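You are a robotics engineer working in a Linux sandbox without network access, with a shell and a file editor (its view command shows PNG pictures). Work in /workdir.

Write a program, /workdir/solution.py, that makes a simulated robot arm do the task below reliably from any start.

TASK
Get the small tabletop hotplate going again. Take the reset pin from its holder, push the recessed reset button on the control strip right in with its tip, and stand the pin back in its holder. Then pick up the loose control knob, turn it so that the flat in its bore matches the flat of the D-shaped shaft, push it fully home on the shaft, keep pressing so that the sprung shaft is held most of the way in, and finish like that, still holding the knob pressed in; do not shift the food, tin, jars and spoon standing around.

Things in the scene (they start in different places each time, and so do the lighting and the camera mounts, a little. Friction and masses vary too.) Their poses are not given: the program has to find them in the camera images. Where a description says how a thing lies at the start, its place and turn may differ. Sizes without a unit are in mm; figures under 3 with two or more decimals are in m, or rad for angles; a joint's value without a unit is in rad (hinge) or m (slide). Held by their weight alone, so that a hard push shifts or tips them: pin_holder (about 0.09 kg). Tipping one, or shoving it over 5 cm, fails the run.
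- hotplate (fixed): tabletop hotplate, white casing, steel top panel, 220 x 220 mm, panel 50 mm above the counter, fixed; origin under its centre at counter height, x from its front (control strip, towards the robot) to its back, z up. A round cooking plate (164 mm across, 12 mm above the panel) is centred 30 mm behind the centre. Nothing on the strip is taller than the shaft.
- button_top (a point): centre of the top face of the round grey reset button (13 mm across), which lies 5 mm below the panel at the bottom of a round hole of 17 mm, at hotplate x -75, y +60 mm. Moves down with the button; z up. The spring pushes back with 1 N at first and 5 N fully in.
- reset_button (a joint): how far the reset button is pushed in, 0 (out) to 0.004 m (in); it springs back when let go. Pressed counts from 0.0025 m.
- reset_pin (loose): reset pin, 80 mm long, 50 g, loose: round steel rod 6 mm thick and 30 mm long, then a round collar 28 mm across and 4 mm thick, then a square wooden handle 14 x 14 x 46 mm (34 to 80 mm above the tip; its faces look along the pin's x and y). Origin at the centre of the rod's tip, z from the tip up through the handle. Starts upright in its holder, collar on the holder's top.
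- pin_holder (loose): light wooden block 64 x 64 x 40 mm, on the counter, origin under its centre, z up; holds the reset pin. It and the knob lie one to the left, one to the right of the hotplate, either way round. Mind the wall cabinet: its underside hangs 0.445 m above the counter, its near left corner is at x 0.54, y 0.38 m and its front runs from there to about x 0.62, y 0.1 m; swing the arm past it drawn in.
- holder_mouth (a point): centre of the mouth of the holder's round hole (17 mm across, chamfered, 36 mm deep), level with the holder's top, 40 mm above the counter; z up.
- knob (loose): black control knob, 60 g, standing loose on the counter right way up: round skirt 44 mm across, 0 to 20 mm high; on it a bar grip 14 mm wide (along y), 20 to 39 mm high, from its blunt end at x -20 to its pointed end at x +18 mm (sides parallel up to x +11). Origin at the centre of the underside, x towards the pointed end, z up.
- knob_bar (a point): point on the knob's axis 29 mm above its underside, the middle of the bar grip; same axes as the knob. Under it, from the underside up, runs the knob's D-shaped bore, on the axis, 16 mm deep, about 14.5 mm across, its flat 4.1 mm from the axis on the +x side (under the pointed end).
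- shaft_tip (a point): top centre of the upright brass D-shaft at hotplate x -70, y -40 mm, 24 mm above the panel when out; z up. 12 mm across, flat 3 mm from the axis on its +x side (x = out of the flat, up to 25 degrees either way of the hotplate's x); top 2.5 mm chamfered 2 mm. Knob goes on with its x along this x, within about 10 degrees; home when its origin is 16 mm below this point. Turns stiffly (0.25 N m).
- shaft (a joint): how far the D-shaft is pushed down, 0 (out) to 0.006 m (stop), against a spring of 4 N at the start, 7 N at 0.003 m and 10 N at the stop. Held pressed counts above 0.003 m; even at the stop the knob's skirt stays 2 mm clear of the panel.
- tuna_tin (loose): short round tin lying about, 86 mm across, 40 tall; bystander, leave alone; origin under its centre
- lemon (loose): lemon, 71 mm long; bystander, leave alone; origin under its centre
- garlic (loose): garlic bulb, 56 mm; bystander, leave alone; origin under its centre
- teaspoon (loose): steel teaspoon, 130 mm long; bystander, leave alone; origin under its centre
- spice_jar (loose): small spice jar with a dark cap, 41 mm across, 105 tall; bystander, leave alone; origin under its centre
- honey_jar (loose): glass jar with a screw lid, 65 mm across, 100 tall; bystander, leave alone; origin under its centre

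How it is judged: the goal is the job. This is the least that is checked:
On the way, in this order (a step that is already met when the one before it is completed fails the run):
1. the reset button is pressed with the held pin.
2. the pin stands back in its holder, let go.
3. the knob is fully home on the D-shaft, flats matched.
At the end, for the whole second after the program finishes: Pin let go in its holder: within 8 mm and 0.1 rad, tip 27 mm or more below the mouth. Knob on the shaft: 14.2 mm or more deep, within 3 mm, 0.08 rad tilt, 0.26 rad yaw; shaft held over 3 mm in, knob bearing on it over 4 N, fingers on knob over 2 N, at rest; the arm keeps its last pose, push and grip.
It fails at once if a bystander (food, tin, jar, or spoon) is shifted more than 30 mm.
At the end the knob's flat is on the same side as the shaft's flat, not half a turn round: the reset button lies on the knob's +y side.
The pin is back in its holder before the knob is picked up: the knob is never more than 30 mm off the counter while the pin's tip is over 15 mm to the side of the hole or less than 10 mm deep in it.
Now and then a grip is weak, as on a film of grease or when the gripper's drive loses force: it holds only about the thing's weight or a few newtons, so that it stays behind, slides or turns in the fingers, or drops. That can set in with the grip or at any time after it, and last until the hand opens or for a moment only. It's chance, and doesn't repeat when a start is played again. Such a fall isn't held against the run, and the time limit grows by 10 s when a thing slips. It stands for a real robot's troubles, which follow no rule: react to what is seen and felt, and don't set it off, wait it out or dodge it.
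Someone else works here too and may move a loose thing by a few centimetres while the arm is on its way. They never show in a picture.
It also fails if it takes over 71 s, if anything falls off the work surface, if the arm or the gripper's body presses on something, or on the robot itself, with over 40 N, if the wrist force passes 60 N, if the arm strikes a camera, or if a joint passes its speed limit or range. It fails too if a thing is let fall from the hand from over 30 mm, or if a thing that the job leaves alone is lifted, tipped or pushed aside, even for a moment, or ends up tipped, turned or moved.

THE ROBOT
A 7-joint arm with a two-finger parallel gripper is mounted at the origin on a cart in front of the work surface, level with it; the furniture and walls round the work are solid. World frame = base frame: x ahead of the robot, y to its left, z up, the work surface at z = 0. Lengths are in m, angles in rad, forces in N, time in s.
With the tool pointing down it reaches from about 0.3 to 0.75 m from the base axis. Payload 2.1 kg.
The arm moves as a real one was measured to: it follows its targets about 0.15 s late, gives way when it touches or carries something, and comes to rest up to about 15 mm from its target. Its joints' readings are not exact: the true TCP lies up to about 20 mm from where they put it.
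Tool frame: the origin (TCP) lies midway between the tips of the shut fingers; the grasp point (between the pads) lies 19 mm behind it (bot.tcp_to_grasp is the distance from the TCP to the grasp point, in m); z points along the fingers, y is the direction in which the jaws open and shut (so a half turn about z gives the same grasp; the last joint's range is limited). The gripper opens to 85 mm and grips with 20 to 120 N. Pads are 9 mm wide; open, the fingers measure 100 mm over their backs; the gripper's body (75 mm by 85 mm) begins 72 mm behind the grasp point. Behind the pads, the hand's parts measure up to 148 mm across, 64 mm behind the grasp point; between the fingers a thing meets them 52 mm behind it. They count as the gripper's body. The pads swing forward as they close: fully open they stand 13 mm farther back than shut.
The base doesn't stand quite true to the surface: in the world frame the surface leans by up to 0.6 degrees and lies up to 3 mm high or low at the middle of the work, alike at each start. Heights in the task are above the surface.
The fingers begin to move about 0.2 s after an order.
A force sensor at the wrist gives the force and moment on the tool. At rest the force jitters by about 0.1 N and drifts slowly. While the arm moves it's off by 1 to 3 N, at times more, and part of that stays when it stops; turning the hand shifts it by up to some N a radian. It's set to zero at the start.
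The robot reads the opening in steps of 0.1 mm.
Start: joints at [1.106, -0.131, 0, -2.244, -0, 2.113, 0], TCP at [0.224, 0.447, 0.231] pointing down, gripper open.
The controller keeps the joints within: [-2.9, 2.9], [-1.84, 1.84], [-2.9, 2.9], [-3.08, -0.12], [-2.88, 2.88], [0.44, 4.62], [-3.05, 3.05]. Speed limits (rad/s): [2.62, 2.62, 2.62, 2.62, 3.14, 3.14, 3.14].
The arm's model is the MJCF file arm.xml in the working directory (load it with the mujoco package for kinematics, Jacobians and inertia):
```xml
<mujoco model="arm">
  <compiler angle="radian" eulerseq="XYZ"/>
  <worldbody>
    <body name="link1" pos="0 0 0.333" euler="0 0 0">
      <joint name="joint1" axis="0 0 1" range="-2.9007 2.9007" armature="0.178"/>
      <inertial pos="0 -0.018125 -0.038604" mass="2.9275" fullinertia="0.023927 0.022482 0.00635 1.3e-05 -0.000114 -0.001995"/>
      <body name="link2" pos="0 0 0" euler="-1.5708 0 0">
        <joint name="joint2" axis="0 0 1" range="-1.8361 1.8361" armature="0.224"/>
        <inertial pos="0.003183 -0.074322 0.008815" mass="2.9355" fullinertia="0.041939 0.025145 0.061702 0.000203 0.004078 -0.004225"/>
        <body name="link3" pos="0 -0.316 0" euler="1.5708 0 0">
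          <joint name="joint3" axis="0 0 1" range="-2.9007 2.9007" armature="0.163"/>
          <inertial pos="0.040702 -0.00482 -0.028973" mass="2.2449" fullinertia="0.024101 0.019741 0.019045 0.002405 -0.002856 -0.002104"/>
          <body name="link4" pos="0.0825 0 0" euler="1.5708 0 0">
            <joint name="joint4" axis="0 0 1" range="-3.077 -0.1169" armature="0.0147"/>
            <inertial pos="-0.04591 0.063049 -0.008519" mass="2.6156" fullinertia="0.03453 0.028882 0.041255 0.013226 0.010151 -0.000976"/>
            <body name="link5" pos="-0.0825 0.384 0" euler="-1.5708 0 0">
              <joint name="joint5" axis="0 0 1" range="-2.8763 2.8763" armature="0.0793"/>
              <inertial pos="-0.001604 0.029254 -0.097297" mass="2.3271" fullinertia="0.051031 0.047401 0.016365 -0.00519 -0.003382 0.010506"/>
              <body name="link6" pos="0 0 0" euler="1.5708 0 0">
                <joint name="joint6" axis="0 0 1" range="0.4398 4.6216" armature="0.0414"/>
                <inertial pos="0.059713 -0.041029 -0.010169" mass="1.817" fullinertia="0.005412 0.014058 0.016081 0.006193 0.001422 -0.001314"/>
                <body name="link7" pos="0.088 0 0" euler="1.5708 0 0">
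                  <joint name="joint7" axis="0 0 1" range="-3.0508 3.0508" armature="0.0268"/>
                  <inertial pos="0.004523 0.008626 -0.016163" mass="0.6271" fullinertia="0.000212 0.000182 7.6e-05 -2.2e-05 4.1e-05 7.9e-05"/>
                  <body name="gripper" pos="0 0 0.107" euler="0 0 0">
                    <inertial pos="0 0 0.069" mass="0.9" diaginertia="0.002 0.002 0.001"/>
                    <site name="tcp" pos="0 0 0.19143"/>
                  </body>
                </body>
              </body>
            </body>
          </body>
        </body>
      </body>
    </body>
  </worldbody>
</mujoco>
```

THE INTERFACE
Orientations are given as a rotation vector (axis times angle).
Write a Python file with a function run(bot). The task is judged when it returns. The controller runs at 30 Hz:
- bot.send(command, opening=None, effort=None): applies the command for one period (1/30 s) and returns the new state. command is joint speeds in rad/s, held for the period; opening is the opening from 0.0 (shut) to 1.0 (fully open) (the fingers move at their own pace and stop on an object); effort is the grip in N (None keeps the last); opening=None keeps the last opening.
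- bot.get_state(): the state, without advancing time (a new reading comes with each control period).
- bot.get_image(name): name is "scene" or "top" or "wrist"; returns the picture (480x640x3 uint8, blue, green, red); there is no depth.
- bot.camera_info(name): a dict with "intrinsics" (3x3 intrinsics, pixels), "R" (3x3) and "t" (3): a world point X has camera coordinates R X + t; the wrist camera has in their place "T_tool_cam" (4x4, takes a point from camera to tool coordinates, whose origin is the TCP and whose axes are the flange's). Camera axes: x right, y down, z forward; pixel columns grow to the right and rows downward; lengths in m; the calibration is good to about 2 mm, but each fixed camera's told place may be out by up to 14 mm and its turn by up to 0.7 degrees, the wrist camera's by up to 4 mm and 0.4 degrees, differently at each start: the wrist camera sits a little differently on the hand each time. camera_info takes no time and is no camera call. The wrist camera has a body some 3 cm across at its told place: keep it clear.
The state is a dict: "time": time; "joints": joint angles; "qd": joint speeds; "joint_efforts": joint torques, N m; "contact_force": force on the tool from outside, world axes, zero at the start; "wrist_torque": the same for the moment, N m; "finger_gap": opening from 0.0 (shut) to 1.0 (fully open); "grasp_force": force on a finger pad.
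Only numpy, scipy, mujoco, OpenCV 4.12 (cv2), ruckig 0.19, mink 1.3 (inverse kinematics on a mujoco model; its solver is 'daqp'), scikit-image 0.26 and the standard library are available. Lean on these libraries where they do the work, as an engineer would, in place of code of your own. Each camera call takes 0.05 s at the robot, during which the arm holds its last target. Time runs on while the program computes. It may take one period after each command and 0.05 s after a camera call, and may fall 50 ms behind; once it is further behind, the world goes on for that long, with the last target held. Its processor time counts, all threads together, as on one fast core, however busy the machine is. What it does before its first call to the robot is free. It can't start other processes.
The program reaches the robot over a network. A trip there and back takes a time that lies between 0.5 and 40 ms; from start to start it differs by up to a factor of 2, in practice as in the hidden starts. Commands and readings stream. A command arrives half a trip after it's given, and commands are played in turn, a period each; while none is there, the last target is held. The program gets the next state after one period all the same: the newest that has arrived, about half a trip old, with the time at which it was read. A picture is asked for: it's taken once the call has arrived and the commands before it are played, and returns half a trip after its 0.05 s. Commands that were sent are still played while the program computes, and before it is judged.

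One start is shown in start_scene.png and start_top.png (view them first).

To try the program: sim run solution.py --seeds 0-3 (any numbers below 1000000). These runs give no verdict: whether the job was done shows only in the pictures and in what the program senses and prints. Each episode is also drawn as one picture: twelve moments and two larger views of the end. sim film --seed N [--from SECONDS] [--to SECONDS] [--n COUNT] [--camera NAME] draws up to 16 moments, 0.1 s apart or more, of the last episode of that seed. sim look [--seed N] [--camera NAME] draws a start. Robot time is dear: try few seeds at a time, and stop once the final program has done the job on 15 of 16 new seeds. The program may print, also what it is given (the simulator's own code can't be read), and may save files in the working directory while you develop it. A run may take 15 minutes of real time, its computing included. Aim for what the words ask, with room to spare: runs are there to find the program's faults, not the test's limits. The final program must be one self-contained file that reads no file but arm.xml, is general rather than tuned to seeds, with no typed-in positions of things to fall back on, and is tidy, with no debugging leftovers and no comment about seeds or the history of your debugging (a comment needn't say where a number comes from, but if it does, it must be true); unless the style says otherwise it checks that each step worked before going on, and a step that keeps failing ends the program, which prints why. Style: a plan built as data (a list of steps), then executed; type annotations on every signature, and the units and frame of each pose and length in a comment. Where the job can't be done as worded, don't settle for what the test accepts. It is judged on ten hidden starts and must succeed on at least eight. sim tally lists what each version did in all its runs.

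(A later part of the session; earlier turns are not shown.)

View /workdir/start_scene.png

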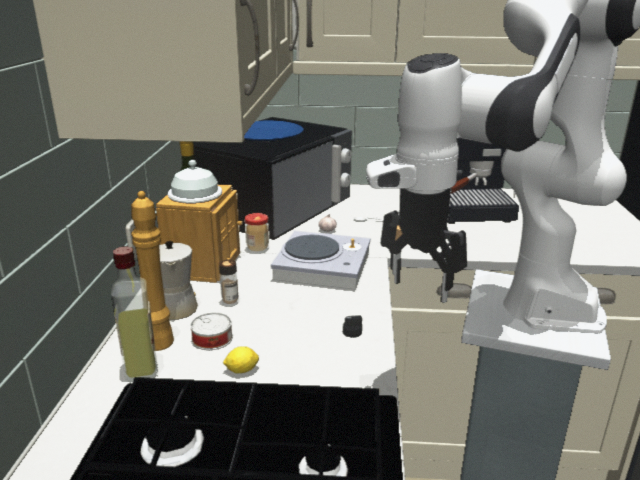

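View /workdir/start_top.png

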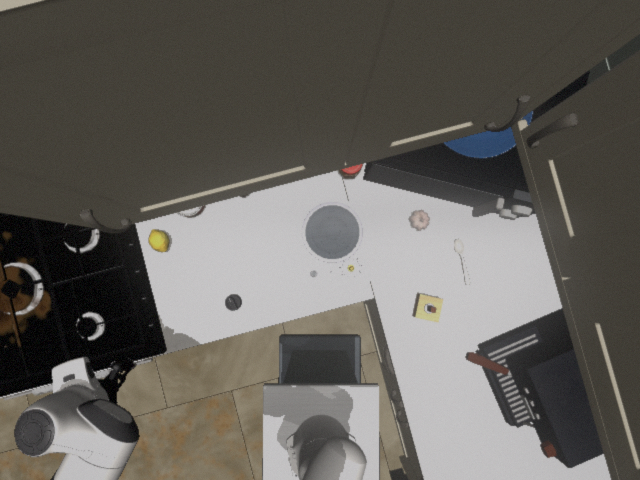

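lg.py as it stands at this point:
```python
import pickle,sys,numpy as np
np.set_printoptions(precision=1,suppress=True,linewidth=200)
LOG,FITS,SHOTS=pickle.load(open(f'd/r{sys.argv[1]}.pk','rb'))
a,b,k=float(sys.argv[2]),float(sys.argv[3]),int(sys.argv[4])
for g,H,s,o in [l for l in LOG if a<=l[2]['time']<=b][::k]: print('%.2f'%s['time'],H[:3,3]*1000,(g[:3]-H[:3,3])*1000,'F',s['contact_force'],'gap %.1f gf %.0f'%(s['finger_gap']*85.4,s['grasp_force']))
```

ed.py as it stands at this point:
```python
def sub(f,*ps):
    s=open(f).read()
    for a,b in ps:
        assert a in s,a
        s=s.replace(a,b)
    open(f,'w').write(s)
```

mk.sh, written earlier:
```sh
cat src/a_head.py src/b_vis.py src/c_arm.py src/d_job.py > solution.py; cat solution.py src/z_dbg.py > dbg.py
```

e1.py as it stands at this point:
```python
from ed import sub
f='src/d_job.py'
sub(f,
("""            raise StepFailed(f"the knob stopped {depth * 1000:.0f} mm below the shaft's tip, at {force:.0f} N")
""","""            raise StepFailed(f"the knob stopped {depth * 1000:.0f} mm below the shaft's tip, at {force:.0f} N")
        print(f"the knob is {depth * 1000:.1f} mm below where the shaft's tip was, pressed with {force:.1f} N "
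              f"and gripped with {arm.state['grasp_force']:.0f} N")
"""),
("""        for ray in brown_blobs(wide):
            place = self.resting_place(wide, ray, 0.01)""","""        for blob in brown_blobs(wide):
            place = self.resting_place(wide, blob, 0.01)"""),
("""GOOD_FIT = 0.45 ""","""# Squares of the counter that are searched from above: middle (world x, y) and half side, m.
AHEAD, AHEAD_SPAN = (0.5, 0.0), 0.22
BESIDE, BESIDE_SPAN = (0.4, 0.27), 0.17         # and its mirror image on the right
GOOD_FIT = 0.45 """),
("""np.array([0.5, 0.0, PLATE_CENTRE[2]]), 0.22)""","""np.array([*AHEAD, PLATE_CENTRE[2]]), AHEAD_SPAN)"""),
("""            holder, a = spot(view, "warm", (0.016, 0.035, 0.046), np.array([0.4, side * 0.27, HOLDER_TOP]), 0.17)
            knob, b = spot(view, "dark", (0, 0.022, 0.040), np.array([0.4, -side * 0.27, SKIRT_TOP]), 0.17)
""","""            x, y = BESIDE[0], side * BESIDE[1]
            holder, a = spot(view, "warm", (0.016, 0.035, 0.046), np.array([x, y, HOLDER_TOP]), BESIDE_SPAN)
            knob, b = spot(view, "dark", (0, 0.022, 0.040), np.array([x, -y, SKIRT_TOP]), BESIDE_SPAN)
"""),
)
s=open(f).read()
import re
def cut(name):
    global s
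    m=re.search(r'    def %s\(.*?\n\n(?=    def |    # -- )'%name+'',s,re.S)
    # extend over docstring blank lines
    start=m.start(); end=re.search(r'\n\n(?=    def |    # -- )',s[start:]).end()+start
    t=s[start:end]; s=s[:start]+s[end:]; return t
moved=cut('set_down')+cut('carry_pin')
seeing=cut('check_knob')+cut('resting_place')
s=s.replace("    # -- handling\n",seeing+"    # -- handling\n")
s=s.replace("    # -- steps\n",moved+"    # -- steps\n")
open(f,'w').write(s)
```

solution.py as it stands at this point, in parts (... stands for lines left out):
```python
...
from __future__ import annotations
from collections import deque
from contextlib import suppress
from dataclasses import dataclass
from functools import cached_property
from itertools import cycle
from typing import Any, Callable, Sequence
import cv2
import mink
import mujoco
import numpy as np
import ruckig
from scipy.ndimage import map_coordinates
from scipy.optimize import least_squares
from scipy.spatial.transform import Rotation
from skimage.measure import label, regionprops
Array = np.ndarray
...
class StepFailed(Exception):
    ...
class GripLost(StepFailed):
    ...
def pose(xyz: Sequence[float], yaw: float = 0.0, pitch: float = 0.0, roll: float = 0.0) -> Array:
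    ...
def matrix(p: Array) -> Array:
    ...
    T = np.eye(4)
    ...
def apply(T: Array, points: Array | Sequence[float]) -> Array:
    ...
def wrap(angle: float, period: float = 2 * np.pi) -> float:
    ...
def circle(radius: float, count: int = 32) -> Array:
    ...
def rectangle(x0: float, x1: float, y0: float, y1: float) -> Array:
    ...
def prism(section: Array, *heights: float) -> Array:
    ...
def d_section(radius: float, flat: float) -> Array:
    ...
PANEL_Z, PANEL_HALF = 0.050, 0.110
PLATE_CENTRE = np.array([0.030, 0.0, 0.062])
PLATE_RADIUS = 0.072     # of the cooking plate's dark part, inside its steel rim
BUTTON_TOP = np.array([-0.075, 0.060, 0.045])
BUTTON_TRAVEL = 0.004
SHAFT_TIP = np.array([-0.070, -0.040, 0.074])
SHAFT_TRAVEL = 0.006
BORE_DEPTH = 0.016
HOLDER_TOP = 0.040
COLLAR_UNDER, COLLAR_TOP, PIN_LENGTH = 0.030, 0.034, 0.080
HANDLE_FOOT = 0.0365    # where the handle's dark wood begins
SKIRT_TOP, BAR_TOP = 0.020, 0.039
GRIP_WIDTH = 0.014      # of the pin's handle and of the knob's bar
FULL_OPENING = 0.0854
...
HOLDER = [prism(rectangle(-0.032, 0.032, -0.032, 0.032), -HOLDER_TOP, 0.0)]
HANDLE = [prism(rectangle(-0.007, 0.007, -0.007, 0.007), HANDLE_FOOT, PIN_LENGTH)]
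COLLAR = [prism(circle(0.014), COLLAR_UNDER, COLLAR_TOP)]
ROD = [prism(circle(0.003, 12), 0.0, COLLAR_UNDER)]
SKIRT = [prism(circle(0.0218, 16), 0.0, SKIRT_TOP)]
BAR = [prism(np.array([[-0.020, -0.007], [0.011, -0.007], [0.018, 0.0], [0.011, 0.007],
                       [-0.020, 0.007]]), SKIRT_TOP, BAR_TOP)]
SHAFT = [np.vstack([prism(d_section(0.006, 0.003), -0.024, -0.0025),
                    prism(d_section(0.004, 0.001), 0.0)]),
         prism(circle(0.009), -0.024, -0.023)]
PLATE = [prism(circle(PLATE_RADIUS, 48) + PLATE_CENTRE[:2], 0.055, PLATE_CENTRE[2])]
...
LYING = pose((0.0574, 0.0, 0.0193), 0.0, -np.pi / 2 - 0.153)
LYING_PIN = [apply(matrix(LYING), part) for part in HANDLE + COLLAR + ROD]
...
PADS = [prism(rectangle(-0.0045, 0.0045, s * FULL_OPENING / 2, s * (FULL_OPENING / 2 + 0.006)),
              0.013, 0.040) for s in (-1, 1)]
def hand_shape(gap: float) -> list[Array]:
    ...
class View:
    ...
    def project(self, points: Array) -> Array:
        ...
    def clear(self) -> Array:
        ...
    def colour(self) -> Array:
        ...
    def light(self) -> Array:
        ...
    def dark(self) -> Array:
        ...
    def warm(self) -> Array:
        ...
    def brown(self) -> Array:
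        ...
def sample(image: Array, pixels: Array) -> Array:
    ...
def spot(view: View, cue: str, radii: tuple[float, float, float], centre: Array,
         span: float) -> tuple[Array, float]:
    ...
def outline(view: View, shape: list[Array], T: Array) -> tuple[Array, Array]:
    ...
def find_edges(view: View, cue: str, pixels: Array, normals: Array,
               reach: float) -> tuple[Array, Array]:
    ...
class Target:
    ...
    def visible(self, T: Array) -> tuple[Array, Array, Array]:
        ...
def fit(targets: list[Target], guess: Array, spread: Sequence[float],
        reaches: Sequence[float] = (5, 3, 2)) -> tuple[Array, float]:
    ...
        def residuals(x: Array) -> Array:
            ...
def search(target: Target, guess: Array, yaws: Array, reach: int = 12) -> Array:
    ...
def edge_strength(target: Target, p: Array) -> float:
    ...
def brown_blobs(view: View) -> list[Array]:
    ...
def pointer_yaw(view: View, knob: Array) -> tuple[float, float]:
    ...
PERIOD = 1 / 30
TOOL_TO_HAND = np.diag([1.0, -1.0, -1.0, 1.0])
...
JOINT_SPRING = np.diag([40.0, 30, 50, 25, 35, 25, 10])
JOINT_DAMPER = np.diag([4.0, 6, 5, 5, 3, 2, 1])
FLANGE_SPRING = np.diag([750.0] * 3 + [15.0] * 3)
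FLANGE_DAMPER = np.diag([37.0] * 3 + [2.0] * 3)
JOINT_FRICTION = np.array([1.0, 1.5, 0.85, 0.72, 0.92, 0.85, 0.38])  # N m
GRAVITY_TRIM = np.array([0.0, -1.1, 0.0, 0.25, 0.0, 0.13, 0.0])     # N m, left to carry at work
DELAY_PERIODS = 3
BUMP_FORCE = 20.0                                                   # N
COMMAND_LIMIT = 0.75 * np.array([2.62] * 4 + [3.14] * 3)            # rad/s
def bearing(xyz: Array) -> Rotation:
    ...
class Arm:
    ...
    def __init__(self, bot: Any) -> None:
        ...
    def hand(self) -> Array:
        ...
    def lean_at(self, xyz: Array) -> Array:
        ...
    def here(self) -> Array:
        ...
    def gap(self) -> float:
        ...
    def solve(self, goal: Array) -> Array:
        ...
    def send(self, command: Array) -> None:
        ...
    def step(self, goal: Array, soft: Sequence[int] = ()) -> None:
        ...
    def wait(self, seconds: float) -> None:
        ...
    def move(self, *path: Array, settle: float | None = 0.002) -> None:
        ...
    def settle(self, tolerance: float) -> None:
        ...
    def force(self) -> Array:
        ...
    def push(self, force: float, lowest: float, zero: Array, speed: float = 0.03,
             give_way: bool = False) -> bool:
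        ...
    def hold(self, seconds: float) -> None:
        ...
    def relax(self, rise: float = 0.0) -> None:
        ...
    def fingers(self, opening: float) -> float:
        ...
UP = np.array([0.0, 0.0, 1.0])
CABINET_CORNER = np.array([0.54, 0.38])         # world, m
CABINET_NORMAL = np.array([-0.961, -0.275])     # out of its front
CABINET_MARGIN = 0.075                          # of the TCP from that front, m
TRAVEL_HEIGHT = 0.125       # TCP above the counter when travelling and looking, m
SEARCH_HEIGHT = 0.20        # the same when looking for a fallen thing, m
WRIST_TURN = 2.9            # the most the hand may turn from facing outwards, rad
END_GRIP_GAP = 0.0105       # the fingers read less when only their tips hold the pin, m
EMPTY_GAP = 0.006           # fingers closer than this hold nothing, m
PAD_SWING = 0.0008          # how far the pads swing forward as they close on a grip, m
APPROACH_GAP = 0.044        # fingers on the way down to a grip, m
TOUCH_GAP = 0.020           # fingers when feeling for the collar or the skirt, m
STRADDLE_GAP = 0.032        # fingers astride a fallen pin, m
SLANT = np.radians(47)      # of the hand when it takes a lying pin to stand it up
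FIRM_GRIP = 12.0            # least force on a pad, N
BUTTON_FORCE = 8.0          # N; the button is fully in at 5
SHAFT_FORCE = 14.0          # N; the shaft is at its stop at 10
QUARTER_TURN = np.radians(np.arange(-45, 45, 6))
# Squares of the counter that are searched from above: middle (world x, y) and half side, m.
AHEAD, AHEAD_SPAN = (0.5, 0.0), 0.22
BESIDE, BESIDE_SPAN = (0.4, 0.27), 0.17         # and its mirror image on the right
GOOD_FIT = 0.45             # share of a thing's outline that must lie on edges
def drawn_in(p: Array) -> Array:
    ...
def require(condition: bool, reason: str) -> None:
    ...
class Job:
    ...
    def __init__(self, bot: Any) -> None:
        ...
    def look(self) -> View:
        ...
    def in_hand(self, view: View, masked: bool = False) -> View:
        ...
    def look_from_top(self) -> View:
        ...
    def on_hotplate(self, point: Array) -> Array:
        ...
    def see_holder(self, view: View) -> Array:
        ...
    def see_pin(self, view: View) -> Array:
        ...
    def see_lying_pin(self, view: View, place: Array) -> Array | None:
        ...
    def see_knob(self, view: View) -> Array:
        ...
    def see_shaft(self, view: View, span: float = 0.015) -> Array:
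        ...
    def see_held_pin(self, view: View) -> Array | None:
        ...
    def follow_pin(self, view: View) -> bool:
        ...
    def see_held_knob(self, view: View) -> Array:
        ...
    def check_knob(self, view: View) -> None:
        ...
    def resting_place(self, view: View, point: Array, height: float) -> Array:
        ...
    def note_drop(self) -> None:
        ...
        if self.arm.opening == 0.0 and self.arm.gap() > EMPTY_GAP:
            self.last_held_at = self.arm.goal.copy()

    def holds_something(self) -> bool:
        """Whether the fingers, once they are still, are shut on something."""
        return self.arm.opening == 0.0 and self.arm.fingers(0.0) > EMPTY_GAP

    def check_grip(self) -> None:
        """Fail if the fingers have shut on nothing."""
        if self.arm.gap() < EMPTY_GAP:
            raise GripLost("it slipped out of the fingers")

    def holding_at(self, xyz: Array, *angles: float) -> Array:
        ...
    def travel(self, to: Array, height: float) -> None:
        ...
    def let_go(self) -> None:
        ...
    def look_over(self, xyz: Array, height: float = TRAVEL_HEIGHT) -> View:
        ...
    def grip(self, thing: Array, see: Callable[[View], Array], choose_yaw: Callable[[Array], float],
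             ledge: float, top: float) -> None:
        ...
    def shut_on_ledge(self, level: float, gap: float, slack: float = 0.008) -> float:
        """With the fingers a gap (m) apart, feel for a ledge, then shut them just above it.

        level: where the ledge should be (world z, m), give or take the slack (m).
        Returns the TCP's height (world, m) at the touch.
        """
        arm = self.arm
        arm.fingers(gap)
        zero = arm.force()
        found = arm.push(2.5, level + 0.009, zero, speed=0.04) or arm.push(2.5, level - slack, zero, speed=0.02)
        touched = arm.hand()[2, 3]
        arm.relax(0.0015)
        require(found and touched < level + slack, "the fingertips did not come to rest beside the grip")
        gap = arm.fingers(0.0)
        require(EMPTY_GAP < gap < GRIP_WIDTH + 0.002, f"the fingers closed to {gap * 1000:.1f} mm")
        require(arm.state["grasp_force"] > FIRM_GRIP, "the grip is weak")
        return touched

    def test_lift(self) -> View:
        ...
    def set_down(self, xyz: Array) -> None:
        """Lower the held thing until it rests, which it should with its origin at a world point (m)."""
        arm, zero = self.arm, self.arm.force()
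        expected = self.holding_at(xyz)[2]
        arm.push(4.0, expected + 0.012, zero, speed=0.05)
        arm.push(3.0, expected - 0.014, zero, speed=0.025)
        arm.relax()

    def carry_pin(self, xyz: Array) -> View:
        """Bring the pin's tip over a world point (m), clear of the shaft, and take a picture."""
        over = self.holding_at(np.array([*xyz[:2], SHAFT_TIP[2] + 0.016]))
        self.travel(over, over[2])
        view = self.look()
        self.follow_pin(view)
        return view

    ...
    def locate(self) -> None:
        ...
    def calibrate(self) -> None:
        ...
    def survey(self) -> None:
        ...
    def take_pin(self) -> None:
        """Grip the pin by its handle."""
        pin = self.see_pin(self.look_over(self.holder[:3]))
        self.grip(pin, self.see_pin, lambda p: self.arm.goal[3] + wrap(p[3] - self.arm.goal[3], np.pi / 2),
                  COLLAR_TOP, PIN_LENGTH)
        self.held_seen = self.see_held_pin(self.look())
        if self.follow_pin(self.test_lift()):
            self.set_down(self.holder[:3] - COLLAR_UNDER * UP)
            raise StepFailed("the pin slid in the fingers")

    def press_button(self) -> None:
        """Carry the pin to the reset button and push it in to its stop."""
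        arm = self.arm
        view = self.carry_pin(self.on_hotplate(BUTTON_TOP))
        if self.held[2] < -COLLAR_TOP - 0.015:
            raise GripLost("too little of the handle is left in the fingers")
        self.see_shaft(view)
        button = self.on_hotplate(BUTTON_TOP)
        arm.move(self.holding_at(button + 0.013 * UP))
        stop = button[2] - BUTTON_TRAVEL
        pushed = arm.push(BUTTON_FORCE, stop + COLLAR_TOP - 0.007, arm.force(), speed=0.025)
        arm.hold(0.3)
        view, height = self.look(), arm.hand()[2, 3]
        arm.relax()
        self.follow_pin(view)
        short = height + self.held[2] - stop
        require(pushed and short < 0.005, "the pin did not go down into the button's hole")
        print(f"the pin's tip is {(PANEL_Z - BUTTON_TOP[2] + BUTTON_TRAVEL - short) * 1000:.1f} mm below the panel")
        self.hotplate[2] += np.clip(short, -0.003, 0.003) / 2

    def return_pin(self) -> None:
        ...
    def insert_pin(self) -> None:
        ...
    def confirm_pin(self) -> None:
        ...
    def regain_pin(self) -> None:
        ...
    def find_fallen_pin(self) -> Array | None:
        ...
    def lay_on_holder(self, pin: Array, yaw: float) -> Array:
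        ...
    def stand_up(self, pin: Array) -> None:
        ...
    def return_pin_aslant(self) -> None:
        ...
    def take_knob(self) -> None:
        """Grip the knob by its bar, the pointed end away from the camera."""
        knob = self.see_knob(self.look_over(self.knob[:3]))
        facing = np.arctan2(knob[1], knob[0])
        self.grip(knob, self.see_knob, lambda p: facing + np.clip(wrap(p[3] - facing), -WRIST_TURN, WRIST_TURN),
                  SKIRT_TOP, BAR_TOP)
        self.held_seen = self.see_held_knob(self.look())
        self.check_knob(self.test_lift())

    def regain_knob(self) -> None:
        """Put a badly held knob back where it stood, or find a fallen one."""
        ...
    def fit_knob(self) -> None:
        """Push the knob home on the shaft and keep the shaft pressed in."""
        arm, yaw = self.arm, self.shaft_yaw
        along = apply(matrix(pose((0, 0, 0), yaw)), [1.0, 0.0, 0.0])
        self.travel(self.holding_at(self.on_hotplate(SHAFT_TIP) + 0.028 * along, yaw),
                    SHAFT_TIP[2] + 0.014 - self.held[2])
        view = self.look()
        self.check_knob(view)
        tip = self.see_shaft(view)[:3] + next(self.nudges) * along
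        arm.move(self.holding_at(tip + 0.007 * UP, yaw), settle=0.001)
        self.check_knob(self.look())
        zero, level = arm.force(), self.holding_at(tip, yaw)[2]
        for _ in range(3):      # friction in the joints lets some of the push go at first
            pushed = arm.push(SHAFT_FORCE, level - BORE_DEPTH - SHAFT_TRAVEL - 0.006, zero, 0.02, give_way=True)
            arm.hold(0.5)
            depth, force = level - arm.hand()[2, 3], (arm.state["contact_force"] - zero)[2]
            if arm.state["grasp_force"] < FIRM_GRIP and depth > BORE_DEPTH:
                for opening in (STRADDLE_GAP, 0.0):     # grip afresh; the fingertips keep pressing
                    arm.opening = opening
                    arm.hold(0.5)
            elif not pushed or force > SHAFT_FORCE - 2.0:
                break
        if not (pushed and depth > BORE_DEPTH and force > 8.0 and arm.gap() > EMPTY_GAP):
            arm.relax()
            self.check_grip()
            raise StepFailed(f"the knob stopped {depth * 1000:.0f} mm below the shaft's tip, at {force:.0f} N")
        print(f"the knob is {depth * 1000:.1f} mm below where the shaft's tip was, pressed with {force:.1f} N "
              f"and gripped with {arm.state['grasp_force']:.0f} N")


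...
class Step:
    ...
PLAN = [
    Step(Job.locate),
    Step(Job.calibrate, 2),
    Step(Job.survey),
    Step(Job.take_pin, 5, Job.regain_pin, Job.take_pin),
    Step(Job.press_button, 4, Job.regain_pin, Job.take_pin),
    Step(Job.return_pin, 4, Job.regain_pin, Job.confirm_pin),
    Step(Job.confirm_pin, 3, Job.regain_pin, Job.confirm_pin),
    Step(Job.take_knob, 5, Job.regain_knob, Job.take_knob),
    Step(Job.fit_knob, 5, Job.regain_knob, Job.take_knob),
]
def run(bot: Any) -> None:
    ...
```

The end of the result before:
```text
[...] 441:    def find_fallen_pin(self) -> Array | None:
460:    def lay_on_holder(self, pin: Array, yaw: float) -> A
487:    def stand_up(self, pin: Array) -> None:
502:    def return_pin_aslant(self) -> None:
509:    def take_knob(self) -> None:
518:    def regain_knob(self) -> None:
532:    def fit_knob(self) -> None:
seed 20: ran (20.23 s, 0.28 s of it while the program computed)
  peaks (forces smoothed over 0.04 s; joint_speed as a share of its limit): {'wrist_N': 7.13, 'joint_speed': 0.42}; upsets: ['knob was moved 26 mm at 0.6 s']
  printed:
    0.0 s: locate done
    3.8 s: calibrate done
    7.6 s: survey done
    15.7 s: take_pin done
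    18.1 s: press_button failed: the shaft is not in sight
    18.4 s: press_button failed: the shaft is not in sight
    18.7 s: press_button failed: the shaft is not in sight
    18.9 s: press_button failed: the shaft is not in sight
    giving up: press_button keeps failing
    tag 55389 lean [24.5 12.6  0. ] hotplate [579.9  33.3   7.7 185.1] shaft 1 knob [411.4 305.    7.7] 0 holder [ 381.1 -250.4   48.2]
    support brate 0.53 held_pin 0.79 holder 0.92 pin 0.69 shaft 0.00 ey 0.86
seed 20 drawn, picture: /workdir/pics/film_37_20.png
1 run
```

```bash
cd /workdir && cat show.py; python show.py 55389; python lg.py 55389 15 19 6
```

View /workdir/m.png

```text
import pickle,sys
from solution import *
exec(open('vlib.py').read())
LOG,FITS,SHOTS=pickle.load(open(f'd/r{sys.argv[1]}.pk','rb'))
for who,t,ts,p,s in FITS:
    print('%5.1f %-14s'%(t,who),p[:3]*1000,np.degrees(p[3:]),'%.2f'%s)
    v=View(*ts[0][:4]); v2=View(v.image.copy(),v.K,v.camera)
    cs,_=cv2.findContours(v.clear,cv2.RETR_LIST,cv2.CHAIN_APPROX_NONE); cv2.drawContours(v2.image,cs,-1,(160,0,0),1)
    draw(v2,[(sum([a[4] for a in ts],[]),p)],'%.1f %s %.2f'%(t,who,s))
tiles[:]=[cv2.resize(a,(240,240),interpolation=cv2.INTER_AREA) for a in tiles]
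save(6)
  2.1 calibrate      [ 3.3 -2.2 -3.2] [0. 0. 0.] 0.53
  3.8 calibrate      [ 0.3 -0.2  2.1] [0. 0. 0.] 0.91
  5.5 see_shaft      [523. -22.  74.] [3.6 0.  0. ] 0.98
  6.6 see_shaft      [521.6 -23.3  74. ] [-1.7  0.   0. ] 0.98
  6.6 survey         [580.7  30.9  10.6] [10.9  0.   0. ] 0.86
  6.6 survey         [582.2  29.1   7.7] [10.6 -0.5 -1.5] 0.87
  7.6 see_shaft      [518.5 -18.9  81.7] [1. 0. 0.] 0.98
  9.5 see_holder     [ 380.9 -251.1   48.1] [-20.4   0.    0. ] 0.99
  9.5 see_pin        [ 379.9 -251.1   18.1] [-20.5   0.    0. ] 0.69
 10.7 see_holder     [ 380.8 -250.8   48.1] [-20.4   0.    0. ] 1.00
 10.7 see_pin        [ 379.9 -250.3   18.1] [-26.6   0.    0. ] 0.81
 13.0 see_holder     [ 381.1 -250.4   48.2] [-20.2   0.    0. ] 0.92
 13.0 see_pin        [ 380.1 -249.7   18.2] [-29.3   0.    0. ] 0.71
 14.8 see_held_pin   [ -0.5   0.  -34.8] [0. 0. 0.] 0.79
 15.7 see_held_pin   [ -0.5   0.  -34.9] [0. 0. 0.] 1.00
 18.1 see_held_pin   [ -0.5   0.  -35. ] [0. 0. 0.] 1.00
 18.1 see_shaft      [511.5 -11.9  81.7] [34.6  0.   0. ] 0.00
 18.4 see_held_pin   [ -0.5   0.  -34.9] [0. 0. 0.] 1.00
 18.4 see_shaft      [512.2 -10.4  81.7] [26.7  0.   0. ] 0.00
 18.7 see_held_pin   [ -0.5   0.  -34.9] [0. 0. 0.] 1.00
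 18.7 see_shaft      [512.3 -10.6  81.7] [26.7  0.   0. ] 0.00
 18.9 see_held_pin   [ -0.5   0.  -35. ] [0. 0. 0.] 1.00
 18.9 see_shaft      [511.9 -12.3  81.7] [10.6  0.   0. ] 0.00
15.03 [ 380.4 -249.8   55.8] [ 0.3 -0.   5.6] F [ 5.2 -3.2 -1.5] gap 13.7 gf 11
15.22 [ 381.3 -249.9   69.1] [-0.5  0.1  2.7] F [ 4.9 -3.5  0.2] gap 13.7 gf 11
15.43 [ 380.2 -249.3   73.3] [ 0.5 -0.5 -1. ] F [ 5.  -2.7 -0.3] gap 13.7 gf 11
15.62 [ 380.2 -249.2   71.7] [ 0.5 -0.6  0.6] F [ 4.5 -3.  -0.5] gap 13.7 gf 11
15.89 [ 380.8 -249.6   72.2] [-0.1 -0.2  3.2] F [ 5.2 -2.7 -0.3] gap 13.7 gf 11
16.09 [ 381.2 -249.8   85.5] [-0.5  0.  13.2] F [ 5.  -2.5 -2.6] gap 13.7 gf 11
16.29 [ 381.  -249.8  118.9] [-0.3 -0.   7.1] F [ 4.9 -3.   0.3] gap 13.7 gf 11
16.49 [ 379.8 -248.7  134.4] [ 4.1  2.  -1.4] F [ 4.5 -3.6  0.6] gap 13.7 gf 11
16.69 [ 392.2 -234.9  132.1] [ 9.4 17.   0.9] F [ 4.6 -4.2 -1.1] gap 13.7 gf 11
16.89 [ 414.8 -182.3  132.6] [ 6.7 29.5  0.4] F [ 5.7 -4.1 -0.6] gap 13.7 gf 11
17.09 [ 433.6 -103.4  133. ] [ 7.7 30.3  0. ] F [ 3.9 -1.7 -0.8] gap 13.7 gf 11
17.29 [453.2 -24.7 133.4] [ 8.  29.5 -0.4] F [ 4.2 -3.5  0.7] gap 13.7 gf 11
17.49 [474.   44.2 132.8] [ 7.1 15.5  0.3] F [ 5.7 -2.3 -0.9] gap 13.7 gf 11
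17.69 [492.3  75.4 132.5] [2.5 2.1 0.6] F [ 6.  -1.6 -0.2] gap 13.7 gf 11
17.89 [496.1  77.9 132.6] [-0.5  0.4  0.5] F [ 5.4 -3.2 -0.6] gap 13.7 gf 11
18.09 [494.9  77.7 132.4] [0.7 0.5 0.6] F [ 4.7 -2.9 -0.5] gap 13.7 gf 11
18.35 [495.3  77.8 132.8] [0.3 0.5 0.3] F [ 5.  -2.9 -0.4] gap 13.7 gf 11
18.62 [495.3  77.8 132.8] [0.3 0.4 0.3] F [ 5.  -3.  -0.4] gap 13.7 gf 11
18.88 [495.4  77.8 132.9] [0.2 0.4 0.2] F [ 5.2 -2.9 -0.3] gap 13.7 gf 11
```

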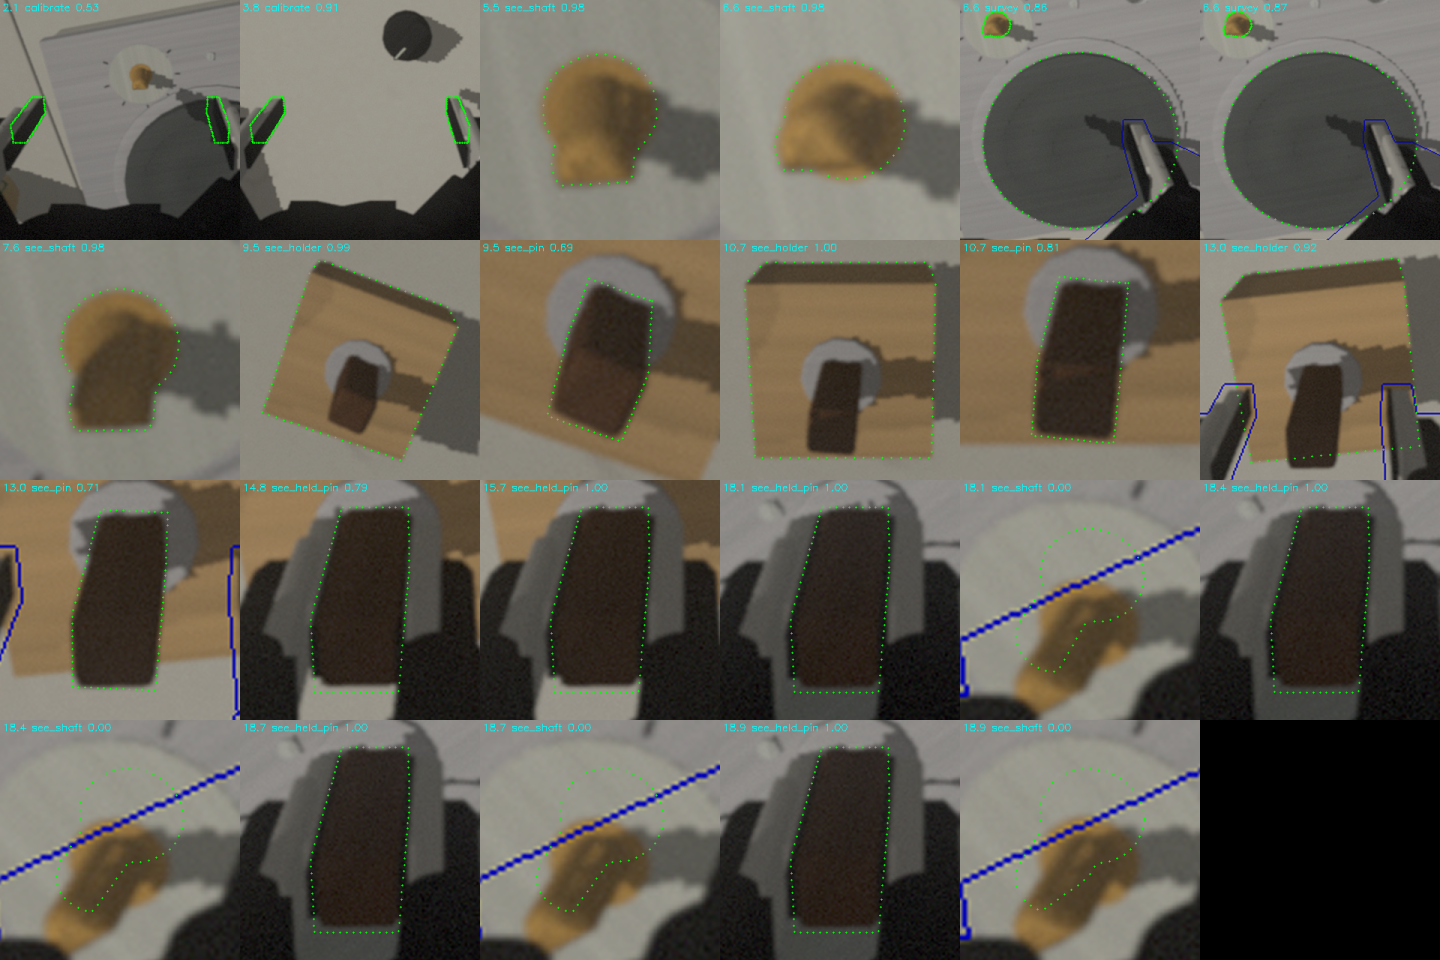

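```bash
cd /workdir && python lg.py 55389 13.5 15.2 2; python - <<'EOF'
import pickle,cv2,numpy as np,glob
from solution import *
LOG,FITS,SHOTS=pickle.load(open('d/r55389.pk','rb'))
s=[x for x in SHOTS if x[0]>18][0]
v=View(s[1].copy(),s[2],s[3],s[4]); cs,_=cv2.findContours(v.clear,cv2.RETR_LIST,cv2.CHAIN_APPROX_NONE); cv2.drawContours(v.image,cs,-1,(255,0,0),1)
cv2.imwrite('m.png',v.image)
for f in glob.glob('d/r*.pk'):
    try:
        L,F,S=pickle.load(open(f,'rb'))
        g=np.array([l[2]['grasp_force'] for l in L if l[3]==0 and l[2]['finger_gap']>.1 and l[2]['finger_gap']<.18])
        print(f,np.percentile(g,[5,25,50,75,95]).round(0), [ (round(x[1],1),round(x[4],2)) for x in F if x[0]=='see_shaft' and x[1]>12][:2])
    except Exception as e: print(f,e)
EOF
```

View /workdir/m.png

```text
13.50 [ 380.6 -250.4   67.5] [-0.4  0.2  0.1] F [ 4.8 -2.6  0.2] gap 21.9 gf 0
13.57 [ 380.6 -250.4   67.5] [-0.3  0.2  0.1] F [ 4.6 -2.4  0.1] gap 20.0 gf 0
13.63 [ 380.5 -250.4   67.5] [-0.3  0.2  0.1] F [ 4.4 -2.6  0.3] gap 20.0 gf 0
13.70 [ 380.5 -250.4   67.5] [-0.3  0.2  0.1] F [ 4.5 -2.4  0.2] gap 20.0 gf 0
13.77 [ 380.5 -250.4   67.5] [-0.3  0.2 -2.3] F [ 4.5 -2.6  0.2] gap 20.0 gf 0
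13.83 [ 380.4 -250.3   67.2] [-0.1  0.1 -4.3] F [ 4.7 -2.4  0.7] gap 20.0 gf 0
13.90 [ 380.  -249.9   65.8] [ 0.3 -0.2 -5.1] F [ 4.7 -3.2  0.2] gap 20.0 gf 0
13.97 [ 379.5 -249.5   63.3] [ 0.8 -0.6 -5. ] F [ 4.7 -3.2  0.6] gap 20.0 gf 0
14.03 [ 379.3 -249.3   60.4] [ 0.9 -0.9 -4.4] F [ 5.  -2.7 -0.7] gap 20.0 gf 0
14.10 [ 379.5 -249.3   57.4] [ 0.8 -0.9 -2.8] F [ 5.1 -2.6 -0.4] gap 20.0 gf 0
14.17 [ 379.7 -249.3   54.7] [ 0.5 -0.9 -1.4] F [ 5.  -3.  -0.2] gap 20.0 gf 0
14.23 [ 379.9 -249.3   52.7] [ 0.4 -0.9 -0.6] F [ 4.  -2.2  3. ] gap 20.0 gf 2
14.30 [ 380.7 -249.8   52.8] [-0.5 -0.4 -0.9] F [ 4.9 -2.5  0.6] gap 20.0 gf 0
14.37 [ 380.9 -249.9   52.7] [-0.2  0.1  1.7] F [ 4.4 -1.9  3.5] gap 20.0 gf 1
14.43 [ 381.  -250.    52.9] [-0.3  0.2  1.4] F [ 5.1 -2.5  0.1] gap 20.0 gf 0
14.50 [ 380.9 -249.9   53.5] [-0.1  0.1  0.8] F [ 5.3 -2.6  0.3] gap 20.0 gf 0
14.57 [ 380.7 -249.9   54.3] [0.  0.1 0. ] F [ 4.9 -3.1  0. ] gap 17.6 gf 0
14.63 [ 380.6 -249.8   54.9] [ 0.1  0.  -0.6] F [ 4.8 -2.9 -0.1] gap 12.7 gf 58
14.70 [ 380.6 -249.8   55. ] [ 0.1  0.1 -0.7] F [ 4.6 -2.5 -0.7] gap 12.7 gf 58
14.82 [ 380.4 -249.8   54.7] [ 0.3  0.  -0.4] F [ 4.4 -2.5  2.9] gap 12.5 gf 60
14.89 [ 380.4 -249.8   54.6] [ 0.3 -0.   0.4] F [ 4.6 -2.8  0.4] gap 13.7 gf 15
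14.96 [ 380.4 -249.8   54.7] [ 0.3 -0.   2.6] F [ 4.8 -2.7 -0.7] gap 13.7 gf 12
15.03 [ 380.4 -249.8   55.8] [ 0.3 -0.   5.6] F [ 5.2 -3.2 -1.5] gap 13.7 gf 11
15.09 [ 380.7 -249.8   59.1] [ 0.1 -0.   6.8] F [ 4.7 -3.3 -1.7] gap 13.7 gf 11
15.16 [ 381.1 -249.8   64. ] [-0.3  0.   5.7] F [ 4.7 -3.6 -0.3] gap 13.7 gf 11
d/r01427.pk [57. 57. 58. 60. 62.] [(14.7, np.float64(0.99)), (42.7, np.float64(0.86))]
d/r69566.pk [58. 60. 60. 60. 61.] [(15.4, np.float64(0.97)), (63.5, np.float64(0.95))]
d/r15387.pk [57. 58. 58. 60. 62.] [(15.2, np.float64(0.99)), (47.4, np.float64(0.99))]
d/r55389.pk [11. 11. 11. 11. 30.] [(18.1, 0.0), (18.4, 0.0)]
d/r05797.pk [58. 58. 58. 60. 61.] [(14.9, np.float64(0.98)), (34.8, np.float64(0.99))]
d/r57622.pk [58. 58. 58. 58. 58.] []
d/r17627.pk [57. 57. 57. 60. 61.] [(14.6, np.float64(1.0)), (33.9, np.float64(0.99))]
d/r13625.pk [39. 58. 58. 58. 58.] []
d/r57401.pk [58. 60. 60. 60. 62.] [(15.4, np.float64(0.99)), (62.8, np.float64(1.0))]
d/r64699.pk [57. 57. 57. 60. 62.] [(15.1, np.float64(0.99)), (34.4, np.float64(0.99))]
d/r11756.pk [58. 60. 61. 61. 62.] [(15.3, np.float64(1.0))]
```

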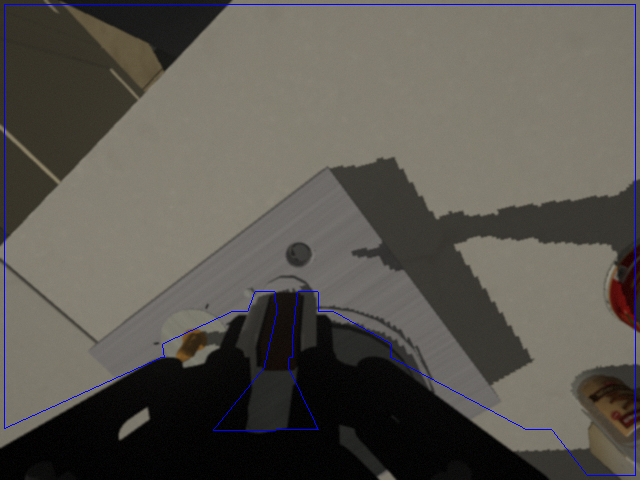

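```bash
cd /workdir && cat > e2.py <<'EOF'
from ed import sub
f='src/d_job.py'
sub(f,
('''    def carry_pin(self, xyz: Array) -> View:
        """Bring the pin's tip over a world point (m), clear of the shaft, and take a picture."""
        over = self.holding_at(np.array([*xyz[:2], SHAFT_TIP[2] + 0.016]))''',
'''    def carry_pin(self, xyz: Array, *angles: float) -> View:
        """Bring the pin's tip over a world point (m), clear of the shaft, and take a picture.

        angles: the hand's yaw, pitch, roll (rad); by default as they are.
        """
        over = self.holding_at(np.array([*xyz[:2], SHAFT_TIP[2] + 0.016]), *angles)'''),
('''        view = self.carry_pin(self.on_hotplate(BUTTON_TOP))
''','''        # Square to the hotplate, the hand leaves the shaft in view as a landmark.
        view = self.carry_pin(self.on_hotplate(BUTTON_TOP), self.hotplate[3])
'''),
('FIRM_GRIP = 12.0            # least force on a pad, N','FIRM_GRIP = 30.0            # least force on a pad, N'),
('''    def check_grip(self) -> None:''','''    def grips_firmly(self) -> bool:
        """Whether the pads press as they should."""
        return self.arm.state["grasp_force"] > FIRM_GRIP

    def check_grip(self) -> None:'''),
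('''require(arm.state["grasp_force"] > FIRM_GRIP, "the grip is weak")''','''require(self.grips_firmly(), "the grip is weak")'''),
('''if arm.state["grasp_force"] < FIRM_GRIP and depth > BORE_DEPTH:''','''if depth > BORE_DEPTH and not self.grips_firmly():'''),
('''        if self.follow_pin(self.test_lift()):
            self.set_down(self.holder[:3] - COLLAR_UNDER * UP)
            raise StepFailed("the pin slid in the fingers")''','''        if self.follow_pin(self.test_lift()) or not self.grips_firmly():
            self.set_down(self.holder[:3] - COLLAR_UNDER * UP)
            raise StepFailed("the grip on the pin is weak")'''),
('''        self.check_knob(self.test_lift())
''','''        self.check_knob(self.test_lift())
        if not self.grips_firmly():
            raise GripLost("the grip on the knob is weak")
'''),
)
EOF
python e2.py; sh mk.sh; awk 'length>120' solution.py
(cat dbg.py; cat <<'EOF'
_fk=Job.fit_knob
_h=Arm.hold
def hold(self,s):
    if self.opening>0: self.effort=60.0
    _h(self,s)
def fk(self):
    self.arm.effort=20.0; Arm.hold=hold; _fk(self)
fk.__name__='fit_knob'
PLAN[-1]=Step(fk,5,Job.regain_knob,Job.take_knob)
EOF
) > weak.py; sim run weak.py --seeds 20; python lg.py 55389 40 60 4 | tail -45
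```

```text
seed 20: ran (54.76 s, 0.66 s of it while the program computed)
  peaks (forces smoothed over 0.04 s; joint_speed as a share of its limit): {'wrist_N': 14.0, 'joint_speed': 0.51}; upsets: ['knob was moved 26 mm at 0.6 s']
  printed:
    0.0 s: locate done
    3.8 s: calibrate done
    7.6 s: survey done
    15.7 s: take_pin done
    the pin's tip is 8.8 mm below the panel
    20.6 s: press_button done
    26.1 s: return_pin done
    27.7 s: confirm_pin done
    35.8 s: take_knob failed: the grip on the knob is weak
    37.2 s: regain_knob done
    45.5 s: take_knob done
    the knob is 22.4 mm below where the shaft's tip was, pressed with 14.1 N and gripped with 69 N
    53.4 s: fit_knob done
    tag 55389 lean [24.5 12.6  0. ] hotplate [580.3  32.5   7.8 185.1] shaft 1 knob [395.9 330.6   6.6] -44 holder [ 381.  -251.    48.2]
    support brate 0.53 held_knob 0.71 held_pin 0.93 holder 0.89 knob 0.81 pin 0.67 shaft 0.95 ey 0.86
seed 20 drawn, picture: /workdir/pics/film_38_20.png
1 run
47.32 [511.7  42.2 118. ] [  9.5 -22.8  -0.6] F [ 4.7 -3.4 -0.3] gap 13.0 gf 20
47.45 [529.2   5.1 117.7] [  8.6 -11.4  -0.3] F [ 4.3 -4.  -0.2] gap 13.0 gf 20
47.58 [544.4 -12.1 117.5] [ 2.5 -3.7 -0.1] F [ 5.  -3.  -0.1] gap 13.0 gf 20
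47.72 [549.3 -15.8 117.3] [-1.3 -1.1  0.1] F [ 4.6 -0.9 -0. ] gap 13.0 gf 20
47.85 [548.6 -16.  117. ] [-0.6 -0.9  0.4] F [ 4.3 -0.4 -0.8] gap 13.0 gf 20
48.05 [547.9 -16.6 117.1] [ 0.  -0.3  0.3] F [ 4.1 -1.3 -0.3] gap 13.0 gf 20
48.18 [547.8 -16.6 117.4] [-2.9 -0.6 -0.7] F [ 4.5 -1.3 -0.3] gap 13.0 gf 20
48.32 [542.3 -16.9 115.7] [-8.1 -1.3 -1.7] F [ 4.4 -1.3  0.5] gap 13.0 gf 20
48.45 [529.3 -18.5 112.3] [-6.2 -0.8 -1. ] F [ 3.8 -1.2 -0.4] gap 13.0 gf 20
48.58 [519.4 -19.4 110.4] [-0.1 -0.2  0. ] F [ 3.4 -1.2 -0.1] gap 13.0 gf 20
48.72 [518.7 -19.4 110.9] [ 0.6 -0.2 -0.5] F [ 4.1 -1.5 -0.6] gap 13.0 gf 20
48.85 [519.6 -19.3 111.3] [-0.3 -0.4 -0.9] F [ 4.1 -1.  -0.4] gap 13.0 gf 20
49.04 [519.2 -19.3 110.7] [ 0.1 -0.3 -1. ] F [ 3.9 -1.4 -0.3] gap 13.0 gf 20
49.17 [519.  -19.3 110.1] [ 0.3 -0.3 -3. ] F [ 4.2 -0.9 -0.2] gap 13.0 gf 20
49.31 [518.8 -19.4 107.3] [ 0.4 -0.2 -2.9] F [ 4.2 -1.4 -0.3] gap 13.0 gf 20
49.44 [518.9 -19.3 103.7] [ 0.4 -0.3 -2. ] F [ 4.2 -1.1 -0.5] gap 13.0 gf 20
49.58 [519.2 -19.3 100.6] [ 0.1 -0.3 -1.6] F [ 4.6 -1.4 -0. ] gap 13.0 gf 20
49.71 [519.3 -19.4  98.1] [-0.  -0.2 -1.7] F [ 4.4 -1.  -0. ] gap 13.0 gf 20
49.84 [519.3 -19.4  95.6] [ 0.  -0.2 -1.9] F [ 4.4 -0.7 -0.1] gap 13.0 gf 20
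49.98 [519.2 -19.3  93.1] [ 0.1 -0.3 -2. ] F [ 3.7 -0.9 -0.6] gap 13.0 gf 20
50.11 [519.2 -19.3  90.4] [ 0.1 -0.3 -2. ] F [ 4.6 -0.9 -0.4] gap 13.0 gf 20
50.24 [519.4 -19.3  87.8] [-0.1 -0.3 -2. ] F [ 4.  -0.7  1.3] gap 13.0 gf 21
50.38 [520.  -19.3  86.9] [-0.7 -0.3 -3.8] F [ 4.2 -0.6  2.4] gap 13.0 gf 21
50.51 [520.2 -19.2  85.9] [-1.  -0.4 -5.5] F [ 3.4 -1.2  4. ] gap 13.0 gf 22
50.64 [520.3 -19.2  84.8] [-1.  -0.4 -7. ] F [ 3.6 -1.1  5.2] gap 13.0 gf 23
50.77 [520.4 -19.2  83.3] [-1.1 -0.4 -8.2] F [ 3.2 -1.3  6.6] gap 13.1 gf 21
50.91 [520.7 -19.2  81.9] [-1.4 -0.4 -9.5] F [ 3.1 -0.7 10.3] gap 13.3 gf 21
51.04 [521.7 -19.2  81.8] [ -2.5  -0.4 -12.1] F [ 3.4 -0.3 11.3] gap 13.3 gf 21
51.17 [522.6 -19.1  81.6] [ -3.4  -0.3 -13.8] F [ 4.  -0.4 12.9] gap 13.4 gf 21
51.31 [523.6 -19.1  81.5] [ -4.4  -0.4 -14.5] F [ 3.7 -0.8 13.8] gap 13.4 gf 20
51.44 [524.2 -19.1  81.4] [ -5.   -0.4 -14.5] F [ 3.7 -0.8 14.2] gap 13.4 gf 20
51.58 [524.8 -19.1  81.3] [ -5.5  -0.3 -14.5] F [ 4.2 -0.4 13.8] gap 13.4 gf 20
51.71 [525.2 -19.1  81.2] [ -6.   -0.3 -14.4] F [ 4.3 -0.7 13.5] gap 13.4 gf 20
51.84 [525.3 -19.1  81.2] [ -6.1  -0.3 -14.3] F [ 4.1 -0.5 13.6] gap 13.4 gf 20
51.98 [525.3 -19.1  81.2] [ -6.1  -0.3 -14.3] F [ 4.2 -0.7 13.6] gap 13.4 gf 20
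52.11 [525.3 -19.1  81. ] [ -6.1  -0.3 -14.1] F [ 5.  -1.  12.2] gap 20.4 gf 6
52.24 [525.4 -19.1  80.2] [ -6.2  -0.3 -13.3] F [ 4.6 -1.3 12.4] gap 31.9 gf 6
52.38 [525.5 -19.1  80.2] [ -6.2  -0.3 -13.3] F [ 4.8 -1.4 12.5] gap 31.9 gf 6
52.51 [525.5 -19.1  80.2] [ -6.2  -0.3 -13.3] F [ 4.9 -1.3 12.5] gap 31.9 gf 6
52.64 [526.3 -19.1  80.7] [ -7.1  -0.3 -13.8] F [ 6.7 -0.2 11.1] gap 19.9 gf 5
52.77 [526.8 -19.1  81. ] [ -7.6  -0.4 -14.1] F [ 4.  -0.6 13.9] gap 11.0 gf 69
52.91 [526.8 -19.1  81. ] [ -7.6  -0.4 -14.4] F [ 4.1 -0.7 13.8] gap 11.0 gf 69
53.04 [526.8 -19.1  81. ] [ -7.6  -0.4 -14.4] F [ 4.2 -0.5 13.9] gap 11.0 gf 69
53.17 [526.8 -19.1  81. ] [ -7.6  -0.4 -14.4] F [ 4.1 -0.5 13.9] gap 11.0 gf 69
53.31 [526.8 -19.1  81. ] [ -7.6  -0.4 -14.4] F [ 4.2 -0.5 13.8] gap 11.0 gf 69
```

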